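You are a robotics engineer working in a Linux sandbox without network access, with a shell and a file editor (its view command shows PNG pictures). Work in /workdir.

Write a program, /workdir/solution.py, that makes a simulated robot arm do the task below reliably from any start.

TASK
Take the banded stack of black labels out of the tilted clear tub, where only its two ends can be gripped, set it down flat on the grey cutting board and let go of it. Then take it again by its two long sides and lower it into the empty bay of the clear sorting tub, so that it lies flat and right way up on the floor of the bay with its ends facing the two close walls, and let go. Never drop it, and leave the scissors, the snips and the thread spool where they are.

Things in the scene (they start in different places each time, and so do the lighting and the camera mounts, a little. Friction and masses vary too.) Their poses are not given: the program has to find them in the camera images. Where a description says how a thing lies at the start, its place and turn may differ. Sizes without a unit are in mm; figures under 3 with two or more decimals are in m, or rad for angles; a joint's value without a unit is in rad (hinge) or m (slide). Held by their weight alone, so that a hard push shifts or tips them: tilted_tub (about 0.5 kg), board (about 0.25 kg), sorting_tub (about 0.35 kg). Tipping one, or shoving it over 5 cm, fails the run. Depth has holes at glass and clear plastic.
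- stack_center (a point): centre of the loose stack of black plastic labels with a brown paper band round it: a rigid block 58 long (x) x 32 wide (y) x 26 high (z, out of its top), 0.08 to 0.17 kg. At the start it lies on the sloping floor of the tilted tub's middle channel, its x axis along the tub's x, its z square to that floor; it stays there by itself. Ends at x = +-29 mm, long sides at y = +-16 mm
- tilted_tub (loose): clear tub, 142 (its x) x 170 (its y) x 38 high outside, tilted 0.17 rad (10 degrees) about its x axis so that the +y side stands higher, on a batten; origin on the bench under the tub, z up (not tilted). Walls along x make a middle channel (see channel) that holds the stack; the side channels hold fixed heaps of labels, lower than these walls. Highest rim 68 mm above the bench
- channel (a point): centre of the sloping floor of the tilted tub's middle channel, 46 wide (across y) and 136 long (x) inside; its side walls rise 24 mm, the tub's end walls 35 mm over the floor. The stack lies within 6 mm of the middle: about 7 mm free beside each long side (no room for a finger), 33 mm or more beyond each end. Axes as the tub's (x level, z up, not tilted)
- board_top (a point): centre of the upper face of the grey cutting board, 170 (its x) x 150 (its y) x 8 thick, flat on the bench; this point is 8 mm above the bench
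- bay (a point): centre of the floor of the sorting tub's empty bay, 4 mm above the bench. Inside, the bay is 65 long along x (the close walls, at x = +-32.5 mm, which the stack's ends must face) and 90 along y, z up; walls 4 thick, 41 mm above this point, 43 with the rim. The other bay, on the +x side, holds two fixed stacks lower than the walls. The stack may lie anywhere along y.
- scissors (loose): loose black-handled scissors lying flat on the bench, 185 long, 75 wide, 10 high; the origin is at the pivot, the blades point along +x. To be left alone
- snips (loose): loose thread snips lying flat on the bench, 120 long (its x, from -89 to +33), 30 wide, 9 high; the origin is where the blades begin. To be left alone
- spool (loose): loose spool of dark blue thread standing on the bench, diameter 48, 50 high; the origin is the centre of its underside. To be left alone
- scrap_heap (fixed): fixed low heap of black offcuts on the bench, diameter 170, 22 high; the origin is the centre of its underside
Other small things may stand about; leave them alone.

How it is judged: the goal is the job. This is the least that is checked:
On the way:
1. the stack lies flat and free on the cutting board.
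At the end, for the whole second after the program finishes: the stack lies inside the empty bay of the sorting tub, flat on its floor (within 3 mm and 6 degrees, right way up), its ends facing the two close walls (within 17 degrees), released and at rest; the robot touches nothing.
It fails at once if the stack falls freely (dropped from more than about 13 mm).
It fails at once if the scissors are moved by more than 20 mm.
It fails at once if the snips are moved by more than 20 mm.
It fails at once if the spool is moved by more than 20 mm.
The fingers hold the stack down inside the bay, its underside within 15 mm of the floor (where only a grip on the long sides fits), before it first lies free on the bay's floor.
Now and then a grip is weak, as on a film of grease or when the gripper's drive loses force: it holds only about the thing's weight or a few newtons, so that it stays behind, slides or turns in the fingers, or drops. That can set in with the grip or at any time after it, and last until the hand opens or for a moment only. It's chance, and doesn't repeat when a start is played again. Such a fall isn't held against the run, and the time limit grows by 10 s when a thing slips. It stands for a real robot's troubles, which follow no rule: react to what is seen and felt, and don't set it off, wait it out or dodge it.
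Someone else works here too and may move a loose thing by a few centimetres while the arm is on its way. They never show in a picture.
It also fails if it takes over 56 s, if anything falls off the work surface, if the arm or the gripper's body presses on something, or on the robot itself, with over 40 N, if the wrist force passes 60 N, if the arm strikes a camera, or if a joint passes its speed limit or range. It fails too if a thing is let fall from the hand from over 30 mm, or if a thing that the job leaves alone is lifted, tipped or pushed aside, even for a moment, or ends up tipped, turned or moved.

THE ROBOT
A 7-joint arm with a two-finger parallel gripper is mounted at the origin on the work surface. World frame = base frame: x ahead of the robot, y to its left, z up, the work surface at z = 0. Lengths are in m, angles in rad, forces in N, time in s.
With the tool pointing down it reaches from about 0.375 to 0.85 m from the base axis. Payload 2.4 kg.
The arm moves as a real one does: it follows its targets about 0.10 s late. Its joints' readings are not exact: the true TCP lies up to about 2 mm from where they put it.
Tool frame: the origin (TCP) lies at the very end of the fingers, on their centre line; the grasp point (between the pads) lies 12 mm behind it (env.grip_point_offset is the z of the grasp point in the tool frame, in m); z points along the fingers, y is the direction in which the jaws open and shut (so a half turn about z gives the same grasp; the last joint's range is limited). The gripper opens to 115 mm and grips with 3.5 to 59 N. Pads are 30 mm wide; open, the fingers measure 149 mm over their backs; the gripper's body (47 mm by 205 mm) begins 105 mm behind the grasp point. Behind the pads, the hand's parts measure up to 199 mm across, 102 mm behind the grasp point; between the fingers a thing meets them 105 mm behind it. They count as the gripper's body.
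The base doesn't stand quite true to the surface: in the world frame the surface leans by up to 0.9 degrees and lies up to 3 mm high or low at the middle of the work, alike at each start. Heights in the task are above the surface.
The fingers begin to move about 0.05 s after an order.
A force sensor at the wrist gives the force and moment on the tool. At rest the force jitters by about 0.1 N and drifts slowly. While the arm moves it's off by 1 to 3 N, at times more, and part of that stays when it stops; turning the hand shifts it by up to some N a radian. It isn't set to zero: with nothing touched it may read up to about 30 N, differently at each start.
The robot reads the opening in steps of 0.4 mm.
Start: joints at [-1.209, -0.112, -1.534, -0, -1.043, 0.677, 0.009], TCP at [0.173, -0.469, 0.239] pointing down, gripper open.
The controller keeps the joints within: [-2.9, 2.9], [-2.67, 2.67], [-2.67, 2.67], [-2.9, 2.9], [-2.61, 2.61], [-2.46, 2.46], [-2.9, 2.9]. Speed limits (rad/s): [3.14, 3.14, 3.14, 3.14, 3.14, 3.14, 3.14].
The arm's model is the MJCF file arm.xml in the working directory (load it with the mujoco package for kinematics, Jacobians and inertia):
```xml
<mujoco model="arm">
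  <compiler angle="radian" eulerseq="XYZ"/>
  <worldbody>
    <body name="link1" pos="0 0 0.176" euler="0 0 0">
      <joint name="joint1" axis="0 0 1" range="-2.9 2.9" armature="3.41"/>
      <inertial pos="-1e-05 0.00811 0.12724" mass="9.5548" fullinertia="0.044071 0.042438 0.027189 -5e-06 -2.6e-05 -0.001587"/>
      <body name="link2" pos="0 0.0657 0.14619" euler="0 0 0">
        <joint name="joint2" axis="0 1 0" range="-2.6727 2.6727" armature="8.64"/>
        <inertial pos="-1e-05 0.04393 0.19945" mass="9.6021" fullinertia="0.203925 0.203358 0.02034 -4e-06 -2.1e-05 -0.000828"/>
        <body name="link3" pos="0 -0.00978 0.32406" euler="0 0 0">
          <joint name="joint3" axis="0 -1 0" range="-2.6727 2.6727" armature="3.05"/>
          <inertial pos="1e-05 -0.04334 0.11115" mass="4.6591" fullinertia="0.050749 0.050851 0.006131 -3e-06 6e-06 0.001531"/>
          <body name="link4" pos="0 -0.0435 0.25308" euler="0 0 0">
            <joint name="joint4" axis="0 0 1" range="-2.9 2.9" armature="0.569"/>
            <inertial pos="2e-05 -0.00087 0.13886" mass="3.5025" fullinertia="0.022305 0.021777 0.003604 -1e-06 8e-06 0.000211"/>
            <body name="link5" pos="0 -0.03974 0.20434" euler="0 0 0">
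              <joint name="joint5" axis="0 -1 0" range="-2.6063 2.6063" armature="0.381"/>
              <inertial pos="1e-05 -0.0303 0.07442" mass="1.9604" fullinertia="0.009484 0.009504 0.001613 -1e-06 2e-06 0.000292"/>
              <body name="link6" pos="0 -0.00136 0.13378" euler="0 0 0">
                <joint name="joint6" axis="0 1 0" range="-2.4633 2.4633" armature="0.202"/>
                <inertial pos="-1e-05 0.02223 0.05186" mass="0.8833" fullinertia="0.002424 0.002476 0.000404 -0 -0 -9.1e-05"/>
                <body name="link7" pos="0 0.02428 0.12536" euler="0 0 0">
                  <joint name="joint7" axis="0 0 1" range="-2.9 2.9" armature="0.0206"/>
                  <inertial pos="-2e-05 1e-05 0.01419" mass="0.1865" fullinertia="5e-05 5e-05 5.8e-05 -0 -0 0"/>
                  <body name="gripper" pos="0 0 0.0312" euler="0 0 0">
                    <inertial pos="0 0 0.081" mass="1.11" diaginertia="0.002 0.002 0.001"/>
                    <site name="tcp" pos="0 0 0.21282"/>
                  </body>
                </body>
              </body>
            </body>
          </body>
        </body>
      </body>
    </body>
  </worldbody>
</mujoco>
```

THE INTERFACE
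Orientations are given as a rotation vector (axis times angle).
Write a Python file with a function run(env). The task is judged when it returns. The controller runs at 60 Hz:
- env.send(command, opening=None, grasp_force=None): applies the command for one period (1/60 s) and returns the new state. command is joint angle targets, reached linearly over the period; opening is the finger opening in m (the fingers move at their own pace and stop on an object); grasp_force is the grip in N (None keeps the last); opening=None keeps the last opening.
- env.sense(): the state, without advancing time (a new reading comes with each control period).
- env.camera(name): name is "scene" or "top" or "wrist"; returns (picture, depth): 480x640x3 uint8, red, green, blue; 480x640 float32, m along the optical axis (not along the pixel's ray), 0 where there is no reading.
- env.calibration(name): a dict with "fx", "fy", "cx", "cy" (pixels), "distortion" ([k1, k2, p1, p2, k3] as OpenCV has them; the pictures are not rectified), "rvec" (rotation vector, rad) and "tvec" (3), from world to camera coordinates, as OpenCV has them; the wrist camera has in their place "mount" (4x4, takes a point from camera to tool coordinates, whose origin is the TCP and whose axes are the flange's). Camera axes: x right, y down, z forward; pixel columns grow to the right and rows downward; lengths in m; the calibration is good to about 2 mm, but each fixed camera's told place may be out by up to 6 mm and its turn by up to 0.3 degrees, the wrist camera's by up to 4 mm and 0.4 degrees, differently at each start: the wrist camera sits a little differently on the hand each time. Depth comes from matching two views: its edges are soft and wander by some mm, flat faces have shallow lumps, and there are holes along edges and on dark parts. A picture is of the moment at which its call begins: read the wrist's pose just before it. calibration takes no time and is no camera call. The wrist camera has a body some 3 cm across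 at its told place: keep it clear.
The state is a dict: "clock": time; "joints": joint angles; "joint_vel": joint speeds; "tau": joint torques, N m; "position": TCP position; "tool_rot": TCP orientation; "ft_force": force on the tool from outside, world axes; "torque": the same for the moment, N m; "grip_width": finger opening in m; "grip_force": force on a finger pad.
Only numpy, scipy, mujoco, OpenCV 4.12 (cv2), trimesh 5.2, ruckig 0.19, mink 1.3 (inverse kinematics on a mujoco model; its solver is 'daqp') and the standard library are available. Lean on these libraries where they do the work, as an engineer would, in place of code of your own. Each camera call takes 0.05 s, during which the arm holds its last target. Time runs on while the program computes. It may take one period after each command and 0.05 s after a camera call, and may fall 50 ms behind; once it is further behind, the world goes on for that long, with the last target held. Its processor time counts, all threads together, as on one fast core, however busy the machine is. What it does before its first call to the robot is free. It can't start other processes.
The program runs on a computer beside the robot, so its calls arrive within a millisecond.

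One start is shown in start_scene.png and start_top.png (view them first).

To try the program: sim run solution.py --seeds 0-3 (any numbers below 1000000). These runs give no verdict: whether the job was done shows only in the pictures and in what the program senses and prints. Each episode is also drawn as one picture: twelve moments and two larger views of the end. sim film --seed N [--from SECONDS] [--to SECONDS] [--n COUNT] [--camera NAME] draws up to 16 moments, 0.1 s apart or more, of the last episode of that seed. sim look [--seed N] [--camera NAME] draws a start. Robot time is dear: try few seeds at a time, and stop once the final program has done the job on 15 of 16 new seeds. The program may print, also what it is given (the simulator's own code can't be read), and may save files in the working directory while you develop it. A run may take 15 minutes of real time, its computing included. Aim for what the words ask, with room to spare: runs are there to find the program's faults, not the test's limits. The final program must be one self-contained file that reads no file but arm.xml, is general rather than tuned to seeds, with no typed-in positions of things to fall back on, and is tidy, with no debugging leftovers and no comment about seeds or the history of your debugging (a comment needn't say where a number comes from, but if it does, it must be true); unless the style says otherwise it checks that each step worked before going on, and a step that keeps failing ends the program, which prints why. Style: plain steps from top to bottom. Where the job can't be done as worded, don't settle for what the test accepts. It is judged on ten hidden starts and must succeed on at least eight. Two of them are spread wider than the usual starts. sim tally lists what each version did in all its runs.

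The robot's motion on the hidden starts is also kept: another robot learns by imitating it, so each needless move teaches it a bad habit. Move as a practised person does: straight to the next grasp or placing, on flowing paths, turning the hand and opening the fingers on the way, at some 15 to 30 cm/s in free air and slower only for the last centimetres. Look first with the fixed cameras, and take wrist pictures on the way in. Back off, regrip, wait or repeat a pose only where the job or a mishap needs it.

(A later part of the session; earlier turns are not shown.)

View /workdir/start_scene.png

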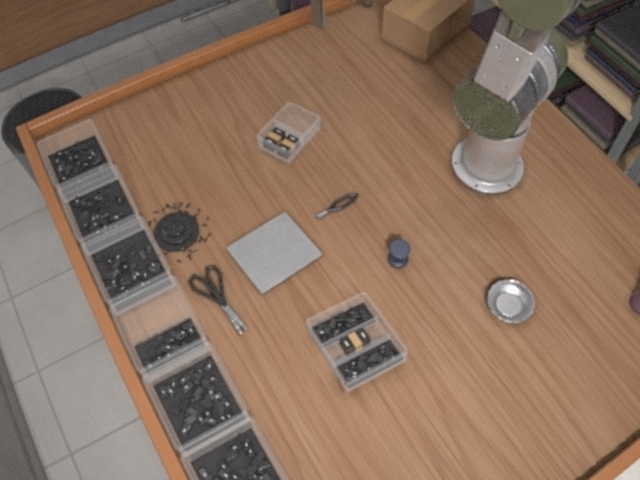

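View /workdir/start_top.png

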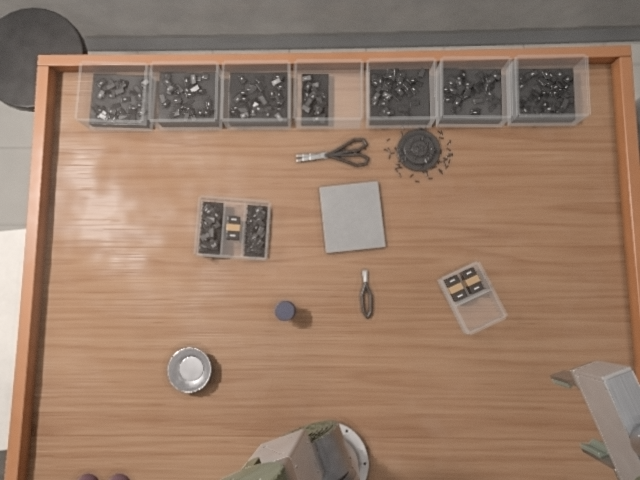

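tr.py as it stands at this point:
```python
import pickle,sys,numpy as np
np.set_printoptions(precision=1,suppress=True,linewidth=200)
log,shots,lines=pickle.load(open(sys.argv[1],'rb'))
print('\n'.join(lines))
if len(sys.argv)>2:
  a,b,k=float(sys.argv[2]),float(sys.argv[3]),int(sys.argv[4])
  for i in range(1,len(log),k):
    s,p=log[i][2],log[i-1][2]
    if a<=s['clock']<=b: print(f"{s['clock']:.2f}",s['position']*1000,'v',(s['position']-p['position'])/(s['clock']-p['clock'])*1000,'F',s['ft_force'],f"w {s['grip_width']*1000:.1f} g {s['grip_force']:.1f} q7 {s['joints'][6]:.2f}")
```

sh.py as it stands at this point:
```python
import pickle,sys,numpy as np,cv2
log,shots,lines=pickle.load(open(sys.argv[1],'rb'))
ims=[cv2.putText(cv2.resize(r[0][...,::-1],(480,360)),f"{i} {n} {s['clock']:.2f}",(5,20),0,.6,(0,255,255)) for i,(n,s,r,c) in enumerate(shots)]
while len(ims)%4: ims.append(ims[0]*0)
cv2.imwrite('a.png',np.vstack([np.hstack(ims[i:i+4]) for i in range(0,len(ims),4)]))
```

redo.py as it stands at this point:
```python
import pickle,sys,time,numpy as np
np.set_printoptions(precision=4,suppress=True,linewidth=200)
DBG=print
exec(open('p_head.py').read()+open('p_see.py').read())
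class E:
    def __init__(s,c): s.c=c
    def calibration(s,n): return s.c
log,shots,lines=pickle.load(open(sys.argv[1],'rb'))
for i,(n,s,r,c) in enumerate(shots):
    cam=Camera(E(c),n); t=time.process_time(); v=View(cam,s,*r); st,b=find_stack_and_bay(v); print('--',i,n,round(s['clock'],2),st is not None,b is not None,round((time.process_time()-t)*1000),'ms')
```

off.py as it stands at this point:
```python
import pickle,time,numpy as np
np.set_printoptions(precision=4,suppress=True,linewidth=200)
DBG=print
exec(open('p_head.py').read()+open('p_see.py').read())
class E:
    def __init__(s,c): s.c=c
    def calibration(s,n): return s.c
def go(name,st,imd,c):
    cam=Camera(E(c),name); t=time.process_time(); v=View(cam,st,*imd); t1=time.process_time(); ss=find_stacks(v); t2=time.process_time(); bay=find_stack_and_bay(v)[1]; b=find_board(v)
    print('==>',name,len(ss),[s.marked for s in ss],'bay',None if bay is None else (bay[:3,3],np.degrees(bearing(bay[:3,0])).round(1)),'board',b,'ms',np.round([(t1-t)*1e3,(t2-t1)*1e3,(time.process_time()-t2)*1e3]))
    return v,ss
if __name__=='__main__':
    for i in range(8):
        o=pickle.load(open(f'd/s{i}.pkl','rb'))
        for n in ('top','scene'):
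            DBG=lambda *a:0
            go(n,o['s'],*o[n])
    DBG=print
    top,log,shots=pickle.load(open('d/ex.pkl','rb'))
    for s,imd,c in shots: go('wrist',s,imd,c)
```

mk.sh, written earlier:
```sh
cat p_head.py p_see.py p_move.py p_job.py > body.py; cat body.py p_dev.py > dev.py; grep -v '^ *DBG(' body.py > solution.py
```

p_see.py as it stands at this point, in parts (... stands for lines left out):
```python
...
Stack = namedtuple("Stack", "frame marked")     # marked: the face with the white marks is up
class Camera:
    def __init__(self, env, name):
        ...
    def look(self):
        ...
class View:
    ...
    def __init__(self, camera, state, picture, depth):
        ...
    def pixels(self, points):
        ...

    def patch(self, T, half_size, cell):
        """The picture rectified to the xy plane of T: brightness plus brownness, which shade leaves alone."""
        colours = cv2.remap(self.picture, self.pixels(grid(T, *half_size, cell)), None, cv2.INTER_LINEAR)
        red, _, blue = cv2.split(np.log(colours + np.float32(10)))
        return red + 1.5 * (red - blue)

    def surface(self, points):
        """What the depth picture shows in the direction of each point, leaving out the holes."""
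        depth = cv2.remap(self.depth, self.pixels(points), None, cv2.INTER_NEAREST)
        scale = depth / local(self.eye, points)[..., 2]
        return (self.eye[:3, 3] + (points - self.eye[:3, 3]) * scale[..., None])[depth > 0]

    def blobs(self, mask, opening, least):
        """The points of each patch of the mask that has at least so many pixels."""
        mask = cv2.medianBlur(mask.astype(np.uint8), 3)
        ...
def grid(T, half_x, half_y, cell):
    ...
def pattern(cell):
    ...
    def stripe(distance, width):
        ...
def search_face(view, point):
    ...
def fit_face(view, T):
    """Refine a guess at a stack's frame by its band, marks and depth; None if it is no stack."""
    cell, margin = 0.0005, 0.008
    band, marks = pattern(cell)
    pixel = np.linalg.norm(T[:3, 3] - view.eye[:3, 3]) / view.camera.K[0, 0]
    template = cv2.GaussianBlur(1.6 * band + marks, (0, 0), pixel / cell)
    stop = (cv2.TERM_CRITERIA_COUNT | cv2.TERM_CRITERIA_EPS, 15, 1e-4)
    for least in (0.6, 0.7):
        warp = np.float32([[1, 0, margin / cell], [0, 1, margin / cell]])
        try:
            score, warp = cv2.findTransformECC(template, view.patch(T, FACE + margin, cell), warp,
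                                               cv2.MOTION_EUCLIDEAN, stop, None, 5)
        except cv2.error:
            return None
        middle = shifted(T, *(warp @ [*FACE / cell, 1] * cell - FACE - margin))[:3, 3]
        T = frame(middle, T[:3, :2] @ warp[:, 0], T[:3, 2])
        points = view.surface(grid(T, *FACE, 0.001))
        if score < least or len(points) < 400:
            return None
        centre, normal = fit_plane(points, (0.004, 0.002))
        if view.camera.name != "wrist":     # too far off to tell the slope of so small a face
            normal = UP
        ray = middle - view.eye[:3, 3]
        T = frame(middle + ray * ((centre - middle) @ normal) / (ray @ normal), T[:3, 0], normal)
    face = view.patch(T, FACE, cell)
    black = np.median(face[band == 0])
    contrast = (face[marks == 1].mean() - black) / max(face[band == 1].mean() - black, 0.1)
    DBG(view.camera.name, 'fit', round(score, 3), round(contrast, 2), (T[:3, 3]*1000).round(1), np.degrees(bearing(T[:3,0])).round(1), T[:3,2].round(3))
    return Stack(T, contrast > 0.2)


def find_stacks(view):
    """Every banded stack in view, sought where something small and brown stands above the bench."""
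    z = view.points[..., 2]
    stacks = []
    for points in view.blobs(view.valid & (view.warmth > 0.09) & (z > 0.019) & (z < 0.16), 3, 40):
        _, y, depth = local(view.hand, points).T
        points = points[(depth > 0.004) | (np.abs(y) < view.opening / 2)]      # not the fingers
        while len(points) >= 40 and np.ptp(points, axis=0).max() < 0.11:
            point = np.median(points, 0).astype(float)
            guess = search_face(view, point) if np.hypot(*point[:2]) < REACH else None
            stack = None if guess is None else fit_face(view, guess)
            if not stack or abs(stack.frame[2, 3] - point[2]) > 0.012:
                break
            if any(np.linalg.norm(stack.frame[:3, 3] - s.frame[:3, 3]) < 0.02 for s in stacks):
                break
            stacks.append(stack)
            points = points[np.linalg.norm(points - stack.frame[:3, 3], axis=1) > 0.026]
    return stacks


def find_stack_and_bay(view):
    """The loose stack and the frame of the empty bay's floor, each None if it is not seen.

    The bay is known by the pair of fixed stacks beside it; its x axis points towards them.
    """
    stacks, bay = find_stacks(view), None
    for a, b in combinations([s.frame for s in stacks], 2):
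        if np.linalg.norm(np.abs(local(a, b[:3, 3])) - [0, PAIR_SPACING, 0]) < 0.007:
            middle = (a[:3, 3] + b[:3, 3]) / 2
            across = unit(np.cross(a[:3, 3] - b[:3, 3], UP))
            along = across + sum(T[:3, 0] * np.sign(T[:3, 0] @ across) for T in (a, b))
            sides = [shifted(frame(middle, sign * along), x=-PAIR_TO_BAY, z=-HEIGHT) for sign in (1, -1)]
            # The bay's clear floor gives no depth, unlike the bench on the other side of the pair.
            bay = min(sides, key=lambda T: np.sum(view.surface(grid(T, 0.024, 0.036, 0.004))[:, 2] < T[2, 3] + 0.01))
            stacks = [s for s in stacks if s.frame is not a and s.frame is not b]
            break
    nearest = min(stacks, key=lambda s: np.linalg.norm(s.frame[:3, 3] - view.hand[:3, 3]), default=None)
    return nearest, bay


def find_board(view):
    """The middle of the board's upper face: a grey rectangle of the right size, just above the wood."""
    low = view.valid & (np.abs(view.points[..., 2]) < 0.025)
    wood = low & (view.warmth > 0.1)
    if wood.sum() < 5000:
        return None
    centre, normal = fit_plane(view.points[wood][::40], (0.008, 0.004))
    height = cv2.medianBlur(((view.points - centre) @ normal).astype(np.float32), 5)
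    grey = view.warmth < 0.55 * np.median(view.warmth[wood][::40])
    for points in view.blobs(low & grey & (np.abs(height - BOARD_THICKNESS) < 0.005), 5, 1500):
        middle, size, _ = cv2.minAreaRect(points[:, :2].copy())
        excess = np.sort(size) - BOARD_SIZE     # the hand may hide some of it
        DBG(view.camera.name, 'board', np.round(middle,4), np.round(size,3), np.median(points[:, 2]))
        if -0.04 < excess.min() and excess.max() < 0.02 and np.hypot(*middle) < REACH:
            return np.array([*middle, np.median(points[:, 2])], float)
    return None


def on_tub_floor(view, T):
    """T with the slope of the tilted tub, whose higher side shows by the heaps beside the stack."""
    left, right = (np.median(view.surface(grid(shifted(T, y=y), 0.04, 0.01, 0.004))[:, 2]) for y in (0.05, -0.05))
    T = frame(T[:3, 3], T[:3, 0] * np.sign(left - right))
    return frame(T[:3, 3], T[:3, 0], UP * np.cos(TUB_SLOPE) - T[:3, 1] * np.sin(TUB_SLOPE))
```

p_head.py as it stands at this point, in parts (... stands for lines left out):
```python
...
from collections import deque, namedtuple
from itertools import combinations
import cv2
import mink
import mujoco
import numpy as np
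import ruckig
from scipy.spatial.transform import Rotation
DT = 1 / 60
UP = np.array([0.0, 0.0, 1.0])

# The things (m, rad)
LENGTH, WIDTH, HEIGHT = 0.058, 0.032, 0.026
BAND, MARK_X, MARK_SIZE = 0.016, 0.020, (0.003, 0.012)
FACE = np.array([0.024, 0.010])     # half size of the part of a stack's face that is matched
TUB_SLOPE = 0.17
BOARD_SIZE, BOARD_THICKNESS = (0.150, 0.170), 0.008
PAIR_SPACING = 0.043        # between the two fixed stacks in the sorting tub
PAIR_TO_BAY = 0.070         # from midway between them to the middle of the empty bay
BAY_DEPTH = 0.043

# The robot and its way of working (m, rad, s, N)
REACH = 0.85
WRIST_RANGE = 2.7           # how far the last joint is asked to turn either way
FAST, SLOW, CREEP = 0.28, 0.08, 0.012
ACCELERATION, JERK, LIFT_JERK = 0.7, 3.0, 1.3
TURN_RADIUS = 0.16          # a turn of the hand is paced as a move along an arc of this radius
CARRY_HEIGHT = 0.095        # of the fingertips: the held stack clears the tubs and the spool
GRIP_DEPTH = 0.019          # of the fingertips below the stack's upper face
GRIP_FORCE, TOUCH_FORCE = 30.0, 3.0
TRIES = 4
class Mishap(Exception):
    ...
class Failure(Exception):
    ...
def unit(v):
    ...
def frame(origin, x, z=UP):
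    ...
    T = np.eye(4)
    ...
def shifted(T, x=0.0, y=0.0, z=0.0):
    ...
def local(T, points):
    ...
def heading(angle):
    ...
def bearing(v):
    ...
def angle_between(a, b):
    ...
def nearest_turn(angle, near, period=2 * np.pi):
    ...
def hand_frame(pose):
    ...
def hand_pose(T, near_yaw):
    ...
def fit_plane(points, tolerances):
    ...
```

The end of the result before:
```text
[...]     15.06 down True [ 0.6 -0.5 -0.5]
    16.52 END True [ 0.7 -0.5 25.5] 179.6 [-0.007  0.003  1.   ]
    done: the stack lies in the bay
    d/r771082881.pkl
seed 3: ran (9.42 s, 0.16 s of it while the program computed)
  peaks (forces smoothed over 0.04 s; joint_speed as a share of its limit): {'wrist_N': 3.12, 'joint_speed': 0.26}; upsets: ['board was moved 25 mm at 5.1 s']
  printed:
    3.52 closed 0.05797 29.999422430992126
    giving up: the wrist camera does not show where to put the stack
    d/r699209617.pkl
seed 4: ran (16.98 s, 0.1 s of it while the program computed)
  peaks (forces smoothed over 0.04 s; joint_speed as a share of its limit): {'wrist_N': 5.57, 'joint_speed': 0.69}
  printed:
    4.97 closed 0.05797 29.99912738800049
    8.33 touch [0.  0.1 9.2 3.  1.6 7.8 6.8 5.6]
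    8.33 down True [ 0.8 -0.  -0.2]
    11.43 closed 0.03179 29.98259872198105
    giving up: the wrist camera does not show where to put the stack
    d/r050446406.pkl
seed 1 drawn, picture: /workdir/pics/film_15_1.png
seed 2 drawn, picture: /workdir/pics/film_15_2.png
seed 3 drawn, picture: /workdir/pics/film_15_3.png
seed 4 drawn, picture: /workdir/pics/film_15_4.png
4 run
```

```bash
cd /workdir; python tr.py d/r699209617.pkl; python sh.py d/r699209617.pkl; mv a.png b.png;  python tr.py d/r050446406.pkl | tail -22; python sh.py d/r050446406.pkl
```

View /workdir/b.png

View /workdir/a.png

```text
0.00 top fit 0.965 0.34 [ 578.8 -331.    49.6] 9.0 [0. 0. 1.]
0.00 top fit 0.977 0.36 [471.6 304.5  30.6] 160.7 [0. 0. 1.]
0.00 top fit 0.973 0.34 [456.4 261.6  33.6] 160.5 [0. 0. 1.]
0.00 top fit 0.776 -0.35 [-44.7 519.2  33.6] 83.8 [0. 0. 1.]
0.00 top fit 0.776 -0.35 [-44.7 519.2  33.6] 83.8 [0. 0. 1.]
0.00 top board [0.4607 0.0862] [0.153 0.174] 0.010444248
2.21 wrist fit 0.995 0.57 [ 579.  -329.2   50.2] 9.7 [ 0.021 -0.171  0.985]
2.21 wrist fit 0.995 0.57 [ 579.  -329.2   50.2] 9.7 [ 0.021 -0.17   0.985]
2.21 aim 0 2.1 [ 0.5786 -0.3259  0.0315  1.7404  0.1718  0.0207]
2.41 wrist fit 0.996 0.57 [ 579.  -329.3   50. ] 9.7 [ 0.017 -0.163  0.987]
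2.41 wrist fit 0.996 0.57 [ 579.  -329.3   50. ] 9.7 [ 0.018 -0.163  0.986]
2.41 aim 1 0.5 [ 0.5787 -0.3262  0.0313  1.7406  0.1635  0.0175]
3.52 closed 0.05797 29.999422430992126
6.31 wrist fit 0.965 0.48 [463.5  85.  105.3] -3.8 [-0.007 -0.003  1.   ]
6.31 held [  1.1  -0.1 -18.4] [ 0.002  0.002 -1.   ] [0.024 1.    0.002]
6.31 wrist board [0.4438 0.0823] [0.095 0.171] 0.0140354615
6.31 wrist board [0.4675 0.1653] [0.04  0.107] 0.014206577
6.53 wrist fit 0.964 0.47 [460.8  86.4  69.7] -3.8 [ 0.001 -0.005  1.   ]
6.53 held [  1.2  -0.2 -18.4] [-0.005  0.003 -1.   ] [0.027 1.    0.002]
6.53 wrist board [0.4437 0.0819] [0.094 0.172] 0.013800167
6.53 wrist board [0.4637 0.1514] [0.048 0.13 ] 0.01409171
7.19 wrist fit 0.965 0.47 [462.   87.4  99.5] -3.8 [-0.001 -0.001  1.   ]
7.19 held [  1.1  -0.1 -18.4] [-0.     0.002 -1.   ] [0.025 1.    0.002]
7.19 wrist board [0.4433 0.0818] [0.095 0.172] 0.014024116
7.19 wrist board [0.4663 0.1649] [0.041 0.102] 0.014179954
7.86 wrist fit 0.966 0.48 [461.6  87.4 160.2] -3.8 [ 0. -0.  1.]
7.86 wrist fit 0.966 0.48 [461.6  87.4 160.2] -3.7 [ 0. -0.  1.]
7.86 held [  1.1  -0.1 -18.4] [ 0.001  0.003 -1.   ] [0.025 1.    0.003]
7.86 wrist board [0.4438 0.0811] [0.092 0.171] 0.0144570405
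7.92 wrist fit 0.966 0.48 [461.5  87.3 167.3] -3.8 [ 0.001 -0.005  1.   ]
7.92 wrist board [0.4438 0.0817] [0.094 0.171] 0.014496938
7.99 wrist fit 0.966 0.48 [462.3  87.5 171.5] -3.8 [-0.002 -0.008  1.   ]
7.99 wrist fit 0.966 0.48 [462.3  87.5 171.5] -3.8 [-0.003 -0.008  1.   ]
7.99 wrist board [0.4439 0.0826] [0.096 0.172] 0.014530314
7.38 wrist fit 0.962 0.46 [478.3  50.2  68.6] 157.7 [0.003 0.002 1.   ]
7.38 held [  0.3  -0.1 -18.6] [ 0.002 -0.002 -1.   ] [ 0.004 -1.     0.002]
7.38 wrist board [0.4827 0.0492] [0.172 0.151] 0.009193223
7.38 aim 1 0.8 [0.4808 0.0496 0.0166 1.1899 0.0023 0.0016]
8.33 touch [0.  0.1 9.2 3.  1.6 7.8 6.8 5.6]
8.33 down True [ 0.8 -0.  -0.2]
10.00 wrist fit 0.95 0.65 [483.1  49.6  35.2] 158.4 [-0.002  0.004  1.   ]
10.00 aim 0 2.4 [ 0.4831  0.0495  0.0162  2.7642 -0.0037 -0.0016]
10.35 wrist fit 0.974 0.48 [484.7  51.4  35.2] 158.6 [-0.001  0.002  1.   ]
10.35 aim 1 2.4 [ 0.4847  0.0514  0.0162  2.7679 -0.0024 -0.0012]
11.43 closed 0.03179 29.98259872198105
13.15 wrist fit 0.995 0.55 [ 618.5 -167.    32.3] 161.8 [-0.008 -0.011  1.   ]
13.15 wrist fit 0.983 0.54 [ 632.1 -126.    32.3] 162.0 [-0.008  0.003  1.   ]
13.15 wrist fit 0.981 0.52 [538.4 -90.7 114.8] -18.8 [-0.004 -0.001  1.   ]
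13.15 wrist fit 0.981 0.52 [538.4 -90.7 114.8] -18.8 [-0.004 -0.001  1.   ]
13.15 wrist fit 0.981 0.52 [538.4 -90.8 114.8] 161.2 [-0.004 -0.002  1.   ]
13.15 held [ -0.3   0.6 -18.6] [ 0.004 -0.004 -1.   ] [-1.     0.012 -0.004]
13.15 aim 0 145.1 [ 0.6912 -0.1688  0.0137  2.8122 -0.0023  0.0054]
14.17 wrist fit 0.987 0.54 [ 676.  -160.8   87.4] 161.7 [ 0.002 -0.005  1.   ]
14.17 held [ -0.3   0.3 -18.6] [ 0.004 -0.004 -1.   ] [ 1.    -0.009  0.004]
14.83 wrist fit 0.987 0.55 [ 694.  -168.7  140.1] 161.7 [-0.004  0.002  1.   ]
14.83 held [ -0.3   0.3 -18.6] [ 0.004 -0.002 -1.   ] [ 1.    -0.009  0.004]
```

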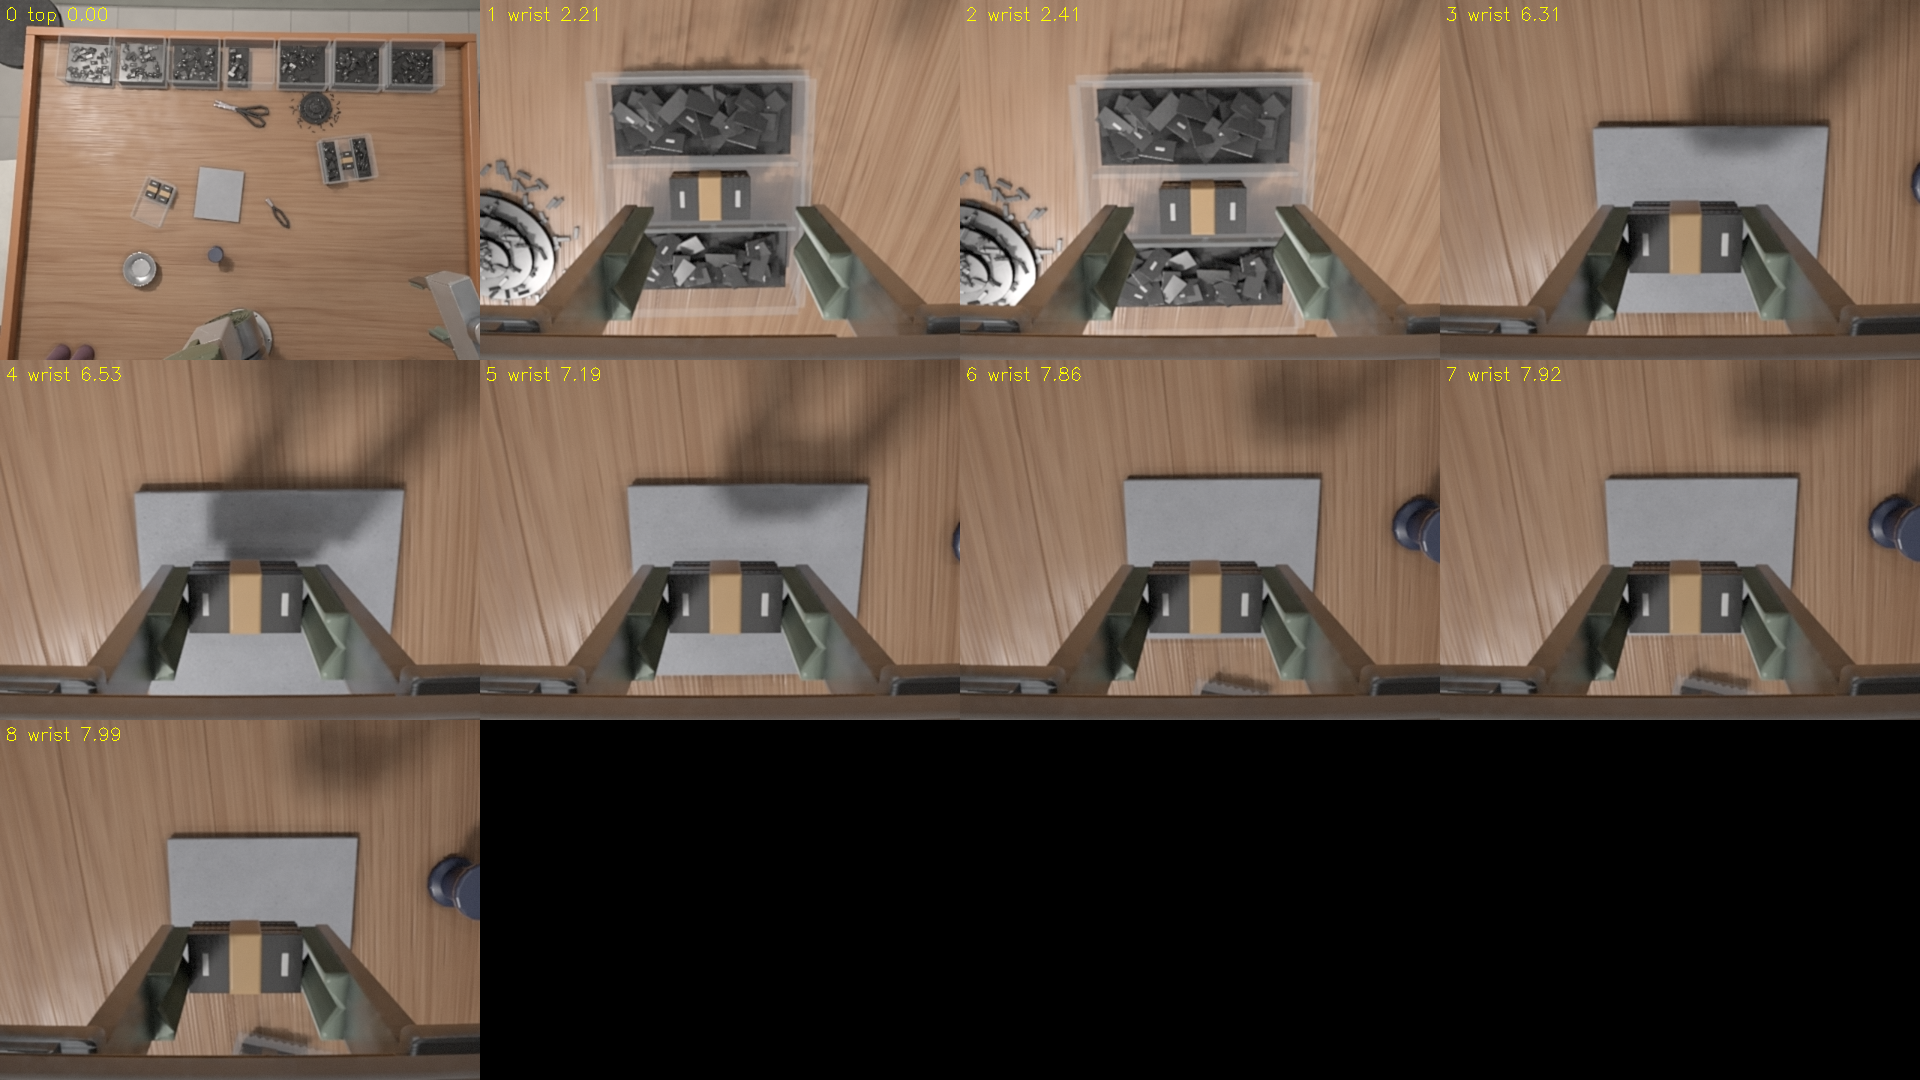

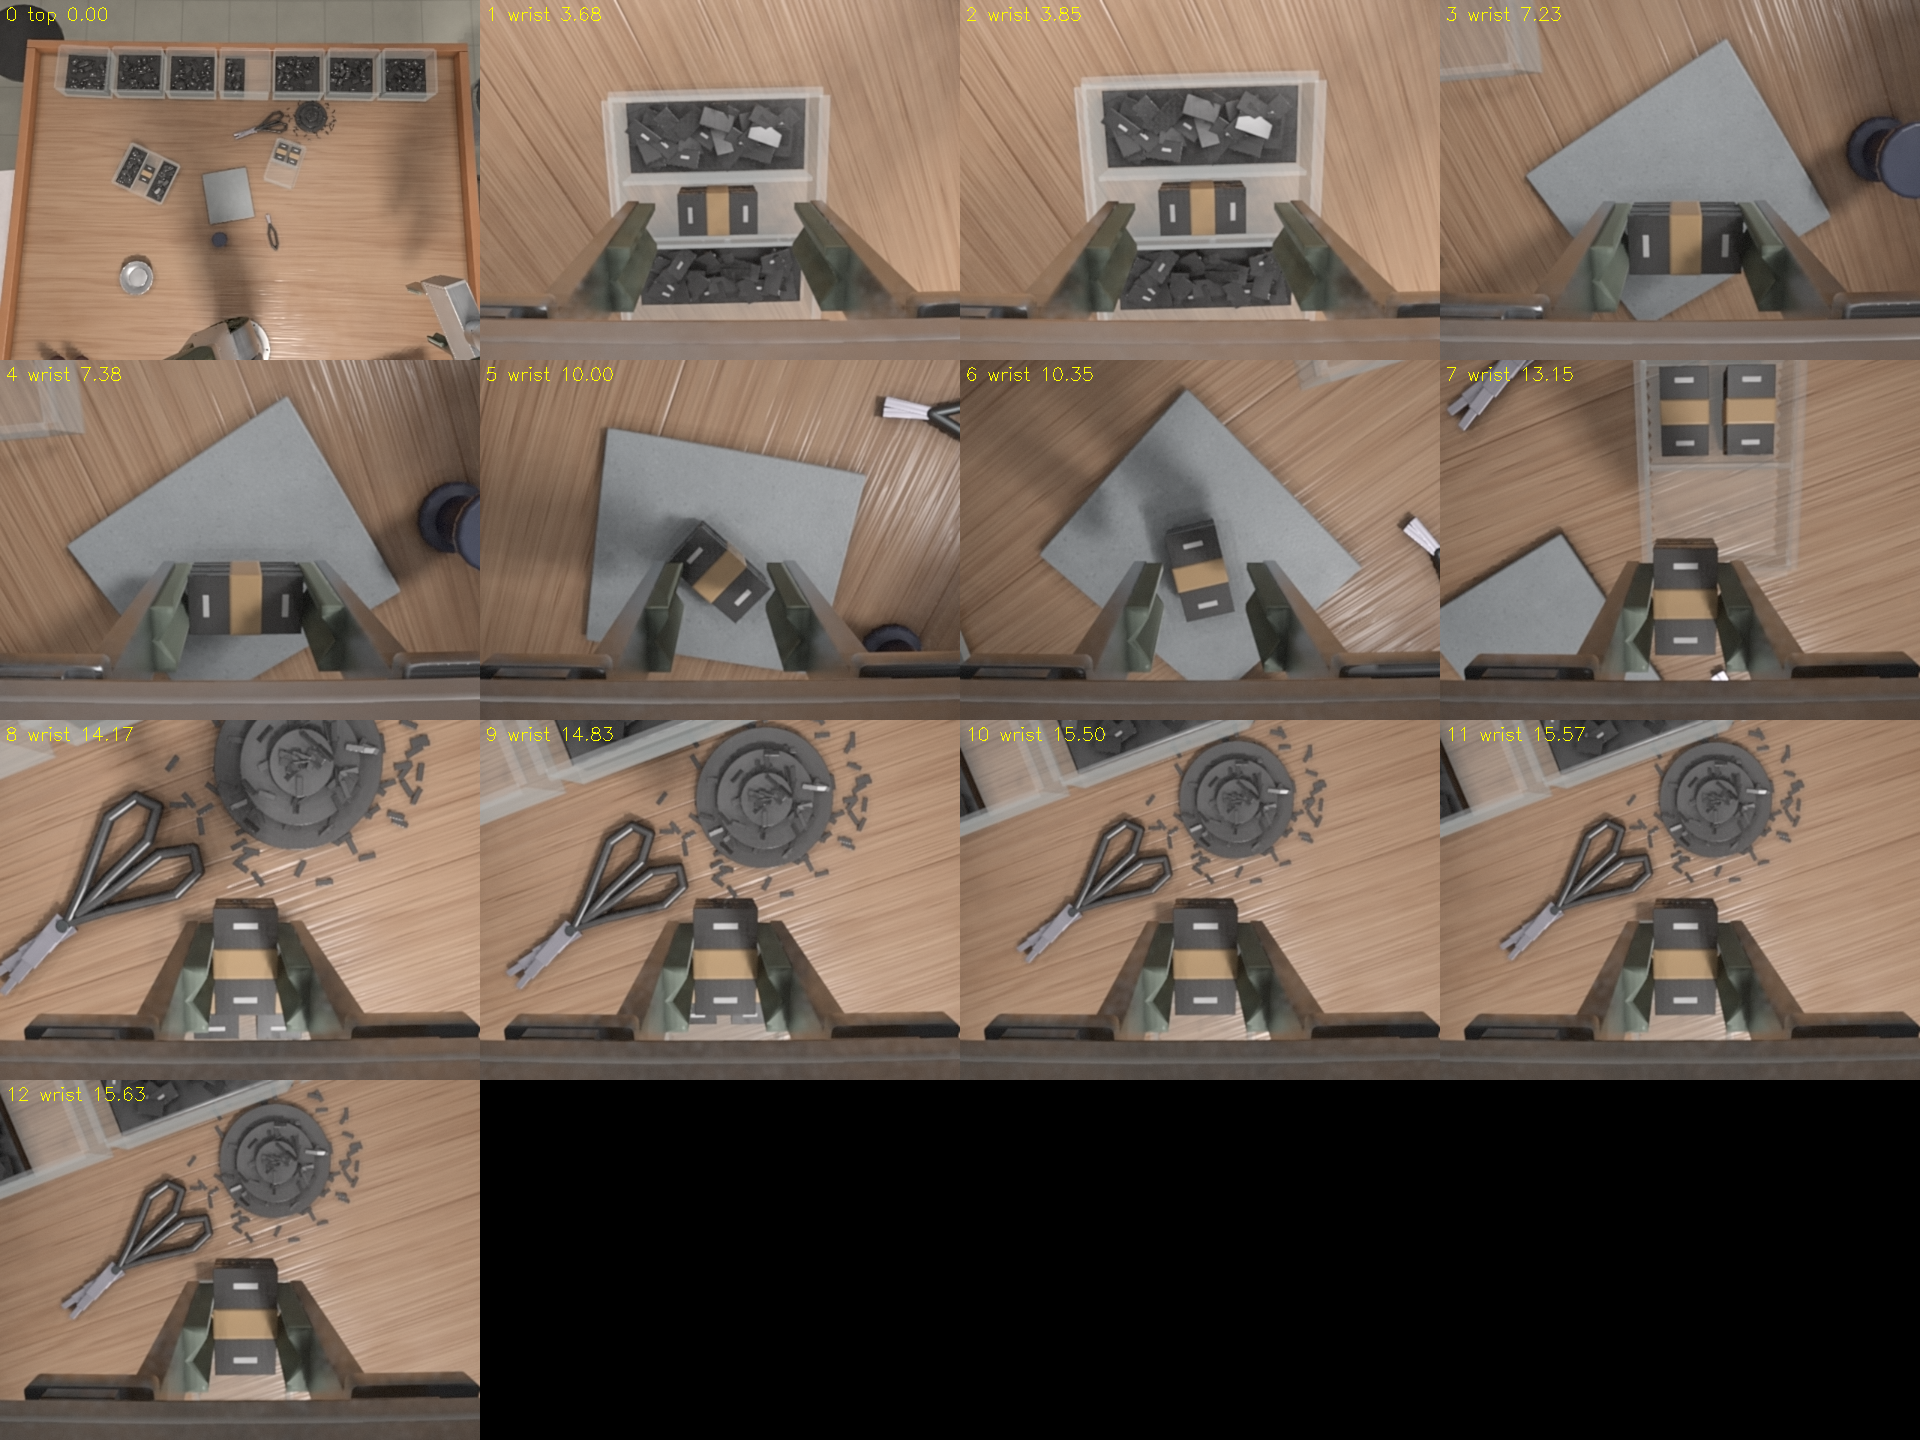

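```bash
cd /workdir; python - <<'E'
s=open('p_see.py').read()
s=s.replace('''    def surface(self, points):
        """What the depth picture shows in the direction of each point, leaving out the holes."""
        depth = cv2.remap(self.depth, self.pixels(points), None, cv2.INTER_NEAREST)
''','''    def depth_at(self, points):
        """The depth in the direction of each point: 0 in a hole, -1 outside the picture."""
        return cv2.remap(self.depth, self.pixels(points), None, cv2.INTER_NEAREST, borderValue=-1)

    def surface(self, points):
        """What the depth picture shows in the direction of each point, leaving out the holes."""
        depth = self.depth_at(points)
''')
s=s.replace('''            # The bay's clear floor gives no depth, unlike the bench on the other side of the pair.
            bay = min(sides, key=lambda T: np.sum(view.surface(grid(T, 0.024, 0.036, 0.004))[:, 2] < T[2, 3] + 0.01))
''','''            bay = max(sides, key=lambda T: clearness(view, T))
''')
s=s.replace('''def find_stack_and_bay''','''def clearness(view, T):
    """How much more a bay-sized patch of floor shows clear plastic (no depth) than bare bench."""
    points = grid(T, 0.028, 0.044, 0.004)
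    return np.sum(view.depth_at(points) == 0) - np.sum(view.surface(points)[:, 2] < T[2, 3] + 0.01)


def find_stack_and_bay''')
s=s.replace("key=lambda s: np.linalg.norm(s.frame[:3, 3] - view.hand[:3, 3]), default=None)","key=lambda s: (not s.marked, np.linalg.norm(s.frame[:3, 3] - view.hand[:3, 3])), default=None)")
s=s.replace("(0.6, 0.7)","(0.65, 0.8)").replace("return Stack(T, contrast > 0.2)","return Stack(T, contrast > 0.15) if contrast > -0.2 else None")
a=s.index("        while len(points) >= 40"); b=s.index("    return stacks\n")
s=s[:a]+'''        for _ in range(2):      # the bands of the two fixed stacks can merge into one patch
            for stack in stacks:
                points = points[np.linalg.norm(points - stack.frame[:3, 3], axis=1) > 0.026]
            if len(points) < 40 or np.ptp(points, axis=0).max() > 0.11:
                break
            point = np.median(points, 0).astype(float)
            guess = search_face(view, point) if np.hypot(*point[:2]) < REACH else None
            stack = None if guess is None else fit_face(view, guess)
            if not stack or abs(stack.frame[2, 3] - point[2]) > 0.012:
                break
            if all(np.linalg.norm(stack.frame[:3, 3] - s.frame[:3, 3]) > 0.02 for s in stacks):
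                stacks.append(stack)
'''+s[b:]
a=s.index("        middle, size, _ = cv2.minAreaRect(points[:, :2].copy())\n        excess"); b=s.index("def on_tub_floor")
s=s[:a]+'''        middle, size, angle = cv2.minAreaRect(points[:, :2].copy())
        DBG(view.camera.name, 'board', np.round(middle,4), np.round(size,3), np.median(points[:, 2]))
        if not (min(size) > 0.06 and BOARD_SIZE - 0.03 < max(size) < BOARD_SIZE + 0.03):
            continue
        board = np.array([*middle, np.median(points[:, 2])], float)
        for seen, axis in zip(size, (heading(np.radians(angle)), heading(np.radians(angle + 90)))):
            if seen < BOARD_SIZE - 0.02:    # the rest is behind the hand, at the bottom of the picture
                board += axis * np.sign(axis @ view.eye[:3, 1]) * (BOARD_SIZE - seen) / 2
        return board
    return None


'''+s[b:]
open('p_see.py','w').write(s)
h=open('p_head.py').read()
h=h.replace("BOARD_SIZE, BOARD_THICKNESS = (0.150, 0.170), 0.008","BOARD_SIZE, BOARD_THICKNESS = 0.160, 0.008      # its sides are 10 mm more and less than this size")
open('p_head.py','w').write(h)
r=open('redo.py').read()
r=r[:r.index('log,shots')]+'''if len(sys.argv)>2: DBG=lambda *a:0
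for f in sys.argv[1:]:
  log,shots,lines=pickle.load(open(f,'rb')); print(f)
  for i,(n,s,r,c) in enumerate(shots):
    cam=Camera(E(c),n); t=time.process_time(); v=View(cam,s,*r); st,b=find_stack_and_bay(v); t=time.process_time()-t; print('--',i,n,round(s['clock'],2),st and (st.frame[:3,3],bool(st.marked)),None if b is None else b[:3,3],find_board(v),round(t*1000),'ms')
'''
open('redo.py','w').write(r)
E
OMP_NUM_THREADS=1 python redo.py d/r*.pkl; python off.py | grep '==>' | cut -c1-170|head -16
```

```text
d/r050446406.pkl
-- 0 top 0.0 (array([0.5446, 0.3166, 0.0383]), True) [ 0.5527 -0.1259  0.0015] [0.4808 0.0498 0.0038] 40 ms
-- 1 wrist 3.68 (array([0.5444, 0.3159, 0.0439]), True) None None 13 ms
-- 2 wrist 3.85 (array([0.5444, 0.3159, 0.0437]), True) None None 13 ms
-- 3 wrist 7.23 (array([0.481 , 0.0508, 0.0931]), True) None [0.4825 0.0497 0.0093] 13 ms
-- 4 wrist 7.38 (array([0.4783, 0.0502, 0.0686]), True) None [0.4827 0.0492 0.0092] 13 ms
-- 5 wrist 10.0 (array([0.4831, 0.0496, 0.0352]), True) None [0.4841 0.0482 0.0094] 13 ms
-- 6 wrist 10.35 (array([0.4847, 0.0514, 0.0352]), True) None [0.4844 0.0499 0.0095] 13 ms
-- 7 wrist 13.15 (array([ 0.5384, -0.0907,  0.1148]), True) [ 0.5588 -0.1247  0.0063] [0.4899 0.0514 0.0101] 44 ms
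-- 8 wrist 14.17 (array([ 0.676 , -0.1608,  0.0874]), True) None [ 0.6789 -0.0717  0.0113] 23 ms
-- 9 wrist 14.83 (array([ 0.694 , -0.1687,  0.1401]), True) None None 12 ms
-- 10 wrist 15.5 None None None 3 ms
-- 11 wrist 15.57 None None None 2 ms
-- 12 wrist 15.63 None None None 2 ms
d/r403335104.pkl
-- 0 top 0.0 (array([0.5863, 0.2399, 0.0503]), True) [ 0.5358 -0.2785  0.0083] [0.4537 0.0279 0.0119] 38 ms
-- 1 wrist 3.55 (array([0.5808, 0.2398, 0.047 ]), True) None None 13 ms
-- 2 wrist 3.83 (array([0.5815, 0.2402, 0.0472]), True) None None 14 ms
-- 3 wrist 6.9 (array([0.4559, 0.0295, 0.1006]), True) None [0.4472 0.0316 0.0119] 13 ms
-- 4 wrist 7.23 (array([0.4497, 0.0289, 0.0597]), True) None [0.4486 0.0264 0.0119] 24 ms
-- 5 wrist 7.52 (array([0.4476, 0.032 , 0.057 ]), True) None [0.4487 0.0262 0.0119] 13 ms
-- 6 wrist 10.07 (array([0.4478, 0.0253, 0.038 ]), True) None [0.447 0.026 0.012] 13 ms
-- 7 wrist 10.47 (array([0.4467, 0.0251, 0.0379]), True) None [0.4459 0.027  0.012 ] 13 ms
-- 8 wrist 13.57 (array([ 0.5255, -0.2447,  0.1138]), True) [ 0.5319 -0.2794  0.009 ] None 44 ms
-- 9 wrist 13.87 (array([ 0.531 , -0.2762,  0.0996]), True) [ 0.5319 -0.2796  0.0091] None 42 ms
-- 10 wrist 16.45 (array([ 0.5321, -0.2798,  0.0348]), True) [ 0.5319 -0.2795  0.0092] None 30 ms
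d/r416393147.pkl
-- 0 top 0.0 (array([ 0.5584, -0.2237,  0.0463]), True) [0.3719 0.3132 0.0085] [0.4281 0.0084 0.0121] 36 ms
-- 1 wrist 2.31 (array([ 0.5654, -0.2304,  0.0478]), True) None None 13 ms
-- 2 wrist 2.52 (array([ 0.5654, -0.2305,  0.0479]), True) None None 13 ms
-- 3 wrist 5.89 (array([0.4322, 0.0077, 0.1044]), True) None [0.4342 0.0021 0.012 ] 13 ms
-- 4 wrist 6.11 (array([0.4311, 0.0089, 0.0721]), True) None [0.4341 0.0021 0.0119] 13 ms
-- 5 wrist 8.72 (array([0.4273, 0.0094, 0.0377]), True) None [0.4331 0.003  0.012 ] 13 ms
-- 6 wrist 9.06 (array([0.4258, 0.0093, 0.0378]), True) None [0.4305 0.0026 0.0119] 13 ms
-- 7 wrist 12.24 (array([0.3785, 0.2699, 0.1159]), True) [0.375  0.309  0.0073] None 43 ms
-- 8 wrist 12.47 (array([0.3725, 0.3066, 0.1085]), True) [0.3752 0.3089 0.0072] None 46 ms
-- 9 wrist 15.06 (array([0.3757, 0.3111, 0.033 ]), True) [0.3753 0.309  0.0072] None 31 ms
d/r699209617.pkl
-- 0 top 0.0 (array([ 0.5788, -0.331 ,  0.0496]), True) [0.398  0.3063 0.0061] [0.4607 0.0862 0.0104] 49 ms
-- 1 wrist 2.21 (array([ 0.579 , -0.3292,  0.0502]), True) None None 23 ms
-- 2 wrist 2.41 (array([ 0.579 , -0.3293,  0.05  ]), True) None None 23 ms
-- 3 wrist 6.31 (array([0.4635, 0.085 , 0.1053]), True) None [0.4466 0.1147 0.014 ] 13 ms
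-- 4 wrist 6.53 (array([0.4608, 0.0864, 0.0697]), True) None [0.4465 0.1146 0.0138] 13 ms
-- 5 wrist 7.19 (array([0.462 , 0.0874, 0.0995]), True) None [0.4463 0.114  0.014 ] 12 ms
-- 6 wrist 7.86 (array([0.4616, 0.0874, 0.1602]), True) None [0.4469 0.1149 0.0145] 22 ms
-- 7 wrist 7.92 None None [0.4466 0.1144 0.0145] 13 ms
-- 8 wrist 7.99 None None [0.4467 0.1147 0.0145] 23 ms
d/r771082881.pkl
-- 0 top 0.0 (array([0.583 , 0.2722, 0.0511]), True) [ 0.4602 -0.2191  0.0124] [0.544  0.0206 0.0164] 37 ms
-- 1 wrist 3.61 (array([0.5754, 0.2746, 0.0464]), True) None None 13 ms
-- 2 wrist 3.88 (array([0.5753, 0.2743, 0.0463]), True) None None 13 ms
-- 3 wrist 7.09 (array([0.5423, 0.0243, 0.1054]), True) None [0.5538 0.0138 0.0115] 12 ms
-- 4 wrist 7.34 (array([0.5428, 0.0214, 0.07  ]), True) None [0.5544 0.0142 0.0114] 13 ms
-- 5 wrist 9.96 (array([0.543 , 0.0195, 0.0373]), True) None [0.5525 0.013  0.0116] 13 ms
-- 6 wrist 10.31 (array([0.5424, 0.0188, 0.0373]), True) None [0.5513 0.0129 0.0116] 13 ms
-- 7 wrist 13.28 (array([ 0.4759, -0.1784,  0.1169]), True) [ 0.4523 -0.2201  0.0079] None 43 ms
-- 8 wrist 13.56 (array([ 0.461 , -0.2189,  0.109 ]), True) [ 0.4527 -0.2194  0.0077] None 43 ms
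-- 9 wrist 16.16 (array([ 0.4531, -0.2202,  0.0333]), True) [ 0.4527 -0.2194  0.0077] None 32 ms
==> top 3 [np.True_, np.True_, np.True_] bay (array([ 0.5358, -0.2785,  0.0083]), np.float64(12.9)) board [0.4537 0.0279 0.0119] ms [ 6. 34. 48.]
==> scene 3 [np.True_, np.True_, np.True_] bay (array([ 0.5231, -0.28  ,  0.0081]), np.float64(13.1)) board [0.4403 0.0264 0.0118] ms [ 4. 39. 55.]
==> top 3 [np.True_, np.True_, np.True_] bay (array([0.3719, 0.3132, 0.0085]), np.float64(-5.2)) board [0.4281 0.0084 0.0121] ms [ 4. 33. 47.]
==> scene 3 [np.True_, np.True_, np.True_] bay (array([ 0.3768,  0.3065, -0.0028]), np.float64(-5.5)) board [ 0.4321  0.0025 -0.0006] ms [ 4. 44. 57.]
==> top 3 [np.True_, np.True_, np.True_] bay (array([ 0.4602, -0.2191,  0.0124]), np.float64(-25.2)) board [0.544  0.0206 0.0164] ms [ 4. 32. 46.]
==> scene 3 [np.True_, np.True_, np.True_] bay (array([ 0.4514, -0.2145, -0.0028]), np.float64(-25.5)) board [0.5353 0.0241 0.0009] ms [ 4. 45. 58.]
==> top 3 [np.True_, np.True_, np.True_] bay (array([0.398 , 0.3063, 0.0061]), np.float64(-19.4)) board [0.4607 0.0862 0.0104] ms [ 4. 47. 60.]
==> scene 3 [np.True_, np.True_, np.True_] bay (array([0.3977, 0.3086, 0.002 ]), np.float64(-19.6)) board [0.4611 0.088  0.0086] ms [ 4. 33. 45.]
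==> top 3 [np.True_, np.True_, np.True_] bay (array([ 0.5527, -0.1259,  0.0015]), np.float64(-19.0)) board [0.4808 0.0498 0.0038] ms [ 4. 32. 45.]
==> scene 3 [np.True_, np.True_, np.True_] bay (array([ 0.5537, -0.1244,  0.0101]), np.float64(-18.5)) board [0.4786 0.0495 0.0121] ms [ 4. 36. 49.]
==> top 3 [np.True_, np.True_, np.True_] bay (array([0.47  , 0.3516, 0.0041]), np.float64(-26.3)) board [0.474  0.0643 0.0067] ms [ 4. 32. 45.]
==> scene 3 [np.True_, np.True_, np.True_] bay (array([0.4693, 0.3486, 0.0083]), np.float64(-25.8)) board [0.4736 0.0604 0.0096] ms [ 4. 35. 49.]
==> top 3 [np.True_, np.True_, np.True_] bay (array([ 0.5085, -0.3594,  0.0116]), np.float64(-9.3)) board [ 0.4505 -0.0519  0.0128] ms [ 4. 33. 46.]
==> scene 3 [np.True_, np.True_, np.True_] bay (array([ 0.5167, -0.3568,  0.0087]), np.float64(-9.9)) board [ 0.4577 -0.0505  0.0107] ms [ 4. 35. 49.]
==> top 3 [np.True_, np.True_, np.True_] bay (array([0.3728, 0.333 , 0.0017]), np.float64(18.6)) board [0.4596 0.0905 0.0059] ms [ 4. 33. 46.]
==> scene 3 [np.True_, np.True_, np.True_] bay (array([0.3697, 0.337 , 0.0071]), np.float64(18.3)) board [0.4542 0.0934 0.012 ] ms [ 4. 32. 45.]
```

```bash
cd /workdir; python - <<'E'
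s=open('p_see.py').read()
s=s.replace('''        if not (min(size) > 0.06 and BOARD_SIZE - 0.03 < max(size) < BOARD_SIZE + 0.03):
            continue
''','''        area = len(np.unique(np.round(points[::2, :2] * 100) @ [1000, 1])) * 1e-4      # by 1 cm squares
        if area < 0.010 or abs(max(size) - BOARD_SIZE) > 0.03 or np.hypot(*middle) > REACH:
            continue
''')
open('p_see.py','w').write(s)
E
python redo.py d/r050446406.pkl d/r699209617.pkl | cut -c1-150; sh mk.sh; sim run dev.py --seeds 3-8
```

```text
d/r050446406.pkl
-- 0 top 0.0 (array([0.5446, 0.3166, 0.0383]), True) [ 0.5527 -0.1259  0.0015] [0.4808 0.0498 0.0038] 39 ms
-- 1 wrist 3.68 (array([0.5444, 0.3159, 0.0439]), True) None None 13 ms
-- 2 wrist 3.85 (array([0.5444, 0.3159, 0.0437]), True) None None 13 ms
-- 3 wrist 7.23 (array([0.481 , 0.0508, 0.0931]), True) None [0.4825 0.0497 0.0093] 13 ms
-- 4 wrist 7.38 (array([0.4783, 0.0502, 0.0686]), True) None [0.4827 0.0492 0.0092] 12 ms
-- 5 wrist 10.0 (array([0.4831, 0.0496, 0.0352]), True) None [0.4841 0.0482 0.0094] 13 ms
-- 6 wrist 10.35 (array([0.4847, 0.0514, 0.0352]), True) None [0.4844 0.0499 0.0095] 13 ms
-- 7 wrist 13.15 (array([ 0.5384, -0.0907,  0.1148]), True) [ 0.5588 -0.1247  0.0063] [0.4899 0.0514 0.0101] 44 ms
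-- 8 wrist 14.17 (array([ 0.676 , -0.1608,  0.0874]), True) None None 22 ms
-- 9 wrist 14.83 (array([ 0.694 , -0.1687,  0.1401]), True) None None 12 ms
-- 10 wrist 15.5 None None None 2 ms
-- 11 wrist 15.57 None None None 2 ms
-- 12 wrist 15.63 None None None 2 ms
d/r699209617.pkl
-- 0 top 0.0 (array([ 0.5788, -0.331 ,  0.0496]), True) [0.398  0.3063 0.0061] [0.4607 0.0862 0.0104] 52 ms
-- 1 wrist 2.21 (array([ 0.579 , -0.3292,  0.0502]), True) None None 22 ms
-- 2 wrist 2.41 (array([ 0.579 , -0.3293,  0.05  ]), True) None None 23 ms
-- 3 wrist 6.31 (array([0.4635, 0.085 , 0.1053]), True) None [0.4466 0.1147 0.014 ] 13 ms
-- 4 wrist 6.53 (array([0.4608, 0.0864, 0.0697]), True) None [0.4465 0.1146 0.0138] 12 ms
-- 5 wrist 7.19 (array([0.462 , 0.0874, 0.0995]), True) None [0.4463 0.114  0.014 ] 12 ms
-- 6 wrist 7.86 (array([0.4616, 0.0874, 0.1602]), True) None [0.4469 0.1149 0.0145] 21 ms
-- 7 wrist 7.92 None None [0.4466 0.1144 0.0145] 13 ms
-- 8 wrist 7.99 None None [0.4467 0.1147 0.0145] 22 ms
seed 3: ran (20.48 s, 0.13 s of it while the program computed)
  peaks (forces smoothed over 0.04 s; joint_speed as a share of its limit): {'wrist_N': 7.28, 'joint_speed': 0.69}; upsets: ['board was moved 25 mm at 8.5 s']
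  printed:
    3.52 closed 0.05797 30.000716149806976
    the stack slipped out of the fingers
    6.90 closed 0.05797 29.999965131282806
    11.13 touch [0.6 0.5 9.1 4.6 2.5 8.2 8.6 7.7]
    11.13 down True [ 0.6  0.1 -0. ]
    14.22 closed 0.03179 29.98960018157959
    17.65 touch [0.  0.2 3.2 6.7 2.3 4.3 8.4 6.4]
    17.65 down True [ 0.4  0.3 -0.6]
    19.12 END True [-0.1  1.4 25.8] 178.5 [-0.003  0.005  1.   ]
    done: the stack lies in the bay
    d/r037478553.pkl
seed 4: ran (17.68 s, 0.05 s of it while the program computed)
  peaks (forces smoothed over 0.04 s; joint_speed as a share of its limit): {'wrist_N': 5.57, 'joint_speed': 0.69}
  printed:
    4.97 closed 0.05797 29.99912738800049
    8.33 touch [0.  0.1 9.2 3.  1.6 7.8 6.8 5.6]
    8.33 down True [ 0.8 -0.  -0.2]
    11.43 closed 0.03179 29.98259872198105
    14.92 touch [-0.4 -0.7  7.8  2.6  0.1  3.1  7.3  3.2]
    14.92 down True [ 0.8 -0.3 -0.6]
    16.38 END True [ 0.7 -0.4 25.8] 179.6 [0.002 0.001 1.   ]
    done: the stack lies in the bay
    d/r848862489.pkl
seed 5: ran (16.62 s, 0.16 s of it while the program computed)
  peaks (forces smoothed over 0.04 s; joint_speed as a share of its limit): {'wrist_N': 5.28, 'joint_speed': 0.69}
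  printed:
    3.23 closed 0.05797 29.999957978725433
    6.89 touch [0.4 0.2 5.9 4.4 1.4 6.8 7.1 6.1]
    6.89 down True [ 0.8 -0.   0.2]
    9.96 closed 0.03179 29.9037703871727
    13.86 touch [-1.1 -0.8  6.2  3.6  1.   1.9  6.   6.9]
    13.86 down True [ 0.6  0.5 -0.1]
    15.32 END True [ 0.3  2.8 25.7] 179.8 [-0.     0.001  1.   ]
    done: the stack lies in the bay
    d/r604012440.pkl
seed 6: ran (17.85 s, 0.1 s of it while the program computed)
  peaks (forces smoothed over 0.04 s; joint_speed as a share of its limit): {'wrist_N': 6.59, 'joint_speed': 0.69}
  printed:
    4.70 closed 0.05797 29.980623722076416
    8.13 touch [-0.  -0.2 10.2  1.6  2.  10.   5.5  8.2]
    8.13 down True [ 0.8 -0.2 -0.2]
    11.23 closed 0.03179 29.97942566871643
    15.08 touch [-0.   2.9  7.3  1.6  1.4  5.8  7.4  5.7]
    15.08 down True [ 0.6 -0.4 -0.4]
    16.55 END True [ 0.6  0.1 25.7] 179.6 [-0.003  0.004  1.   ]
    done: the stack lies in the bay
    d/r808351160.pkl
seed 7: ran (16.65 s)
  peaks (forces smoothed over 0.04 s; joint_speed as a share of its limit): {'wrist_N': 6.47, 'joint_speed': 0.69}
  printed:
    3.32 closed 0.05797 29.99969869852066
    7.15 touch [0.7 0.7 7.3 4.  2.  8.3 6.9 6.7]
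    7.15 down True [0.7 0.1 0. ]
    10.22 closed 0.03179 29.925982654094696
    13.88 touch [-0.5 -0.2  8.8  1.3  2.8  8.1  5.2  9.5]
    13.88 down True [ 0.4  0.4 -0.3]
    15.35 END True [ 0.1 -0.1 25.9] 0.3 [-0.     0.002  1.   ]
    done: the stack lies in the bay
    d/r001787455.pkl
seed 8: ran (16.72 s, 0.05 s of it while the program computed)
  peaks (forces smoothed over 0.04 s; joint_speed as a share of its limit): {'wrist_N': 5.15, 'joint_speed': 0.69}; upsets: ['board was moved 16 mm at 2.3 s']
  printed:
    4.40 closed 0.05797 29.997732639312744
    7.53 touch [0.3 0.9 4.1 4.6 4.9 5.3 5.1 5.1]
    7.53 down True [ 0.3 -0.1 -0.6]
    10.63 closed 0.03179 29.99018222093582
    13.95 touch [-0.9 -0.6  7.5  2.2  0.5  4.6  7.3  4.5]
    13.95 down True [ 0.7 -0.3 -0.5]
    15.42 END True [ 0.7 -2.2 25.6] 1.4 [-0.007  0.007  1.   ]
    done: the stack lies in the bay
    d/r807916812.pkl
seed 3 drawn, picture: /workdir/pics/film_21_3.png
seed 4 drawn, picture: /workdir/pics/film_21_4.png
seed 5 drawn, picture: /workdir/pics/film_21_5.png
seed 6 drawn, picture: /workdir/pics/film_21_6.png
seed 7 drawn, picture: /workdir/pics/film_21_7.png
seed 8 drawn, picture: /workdir/pics/film_21_8.png
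6 run
```

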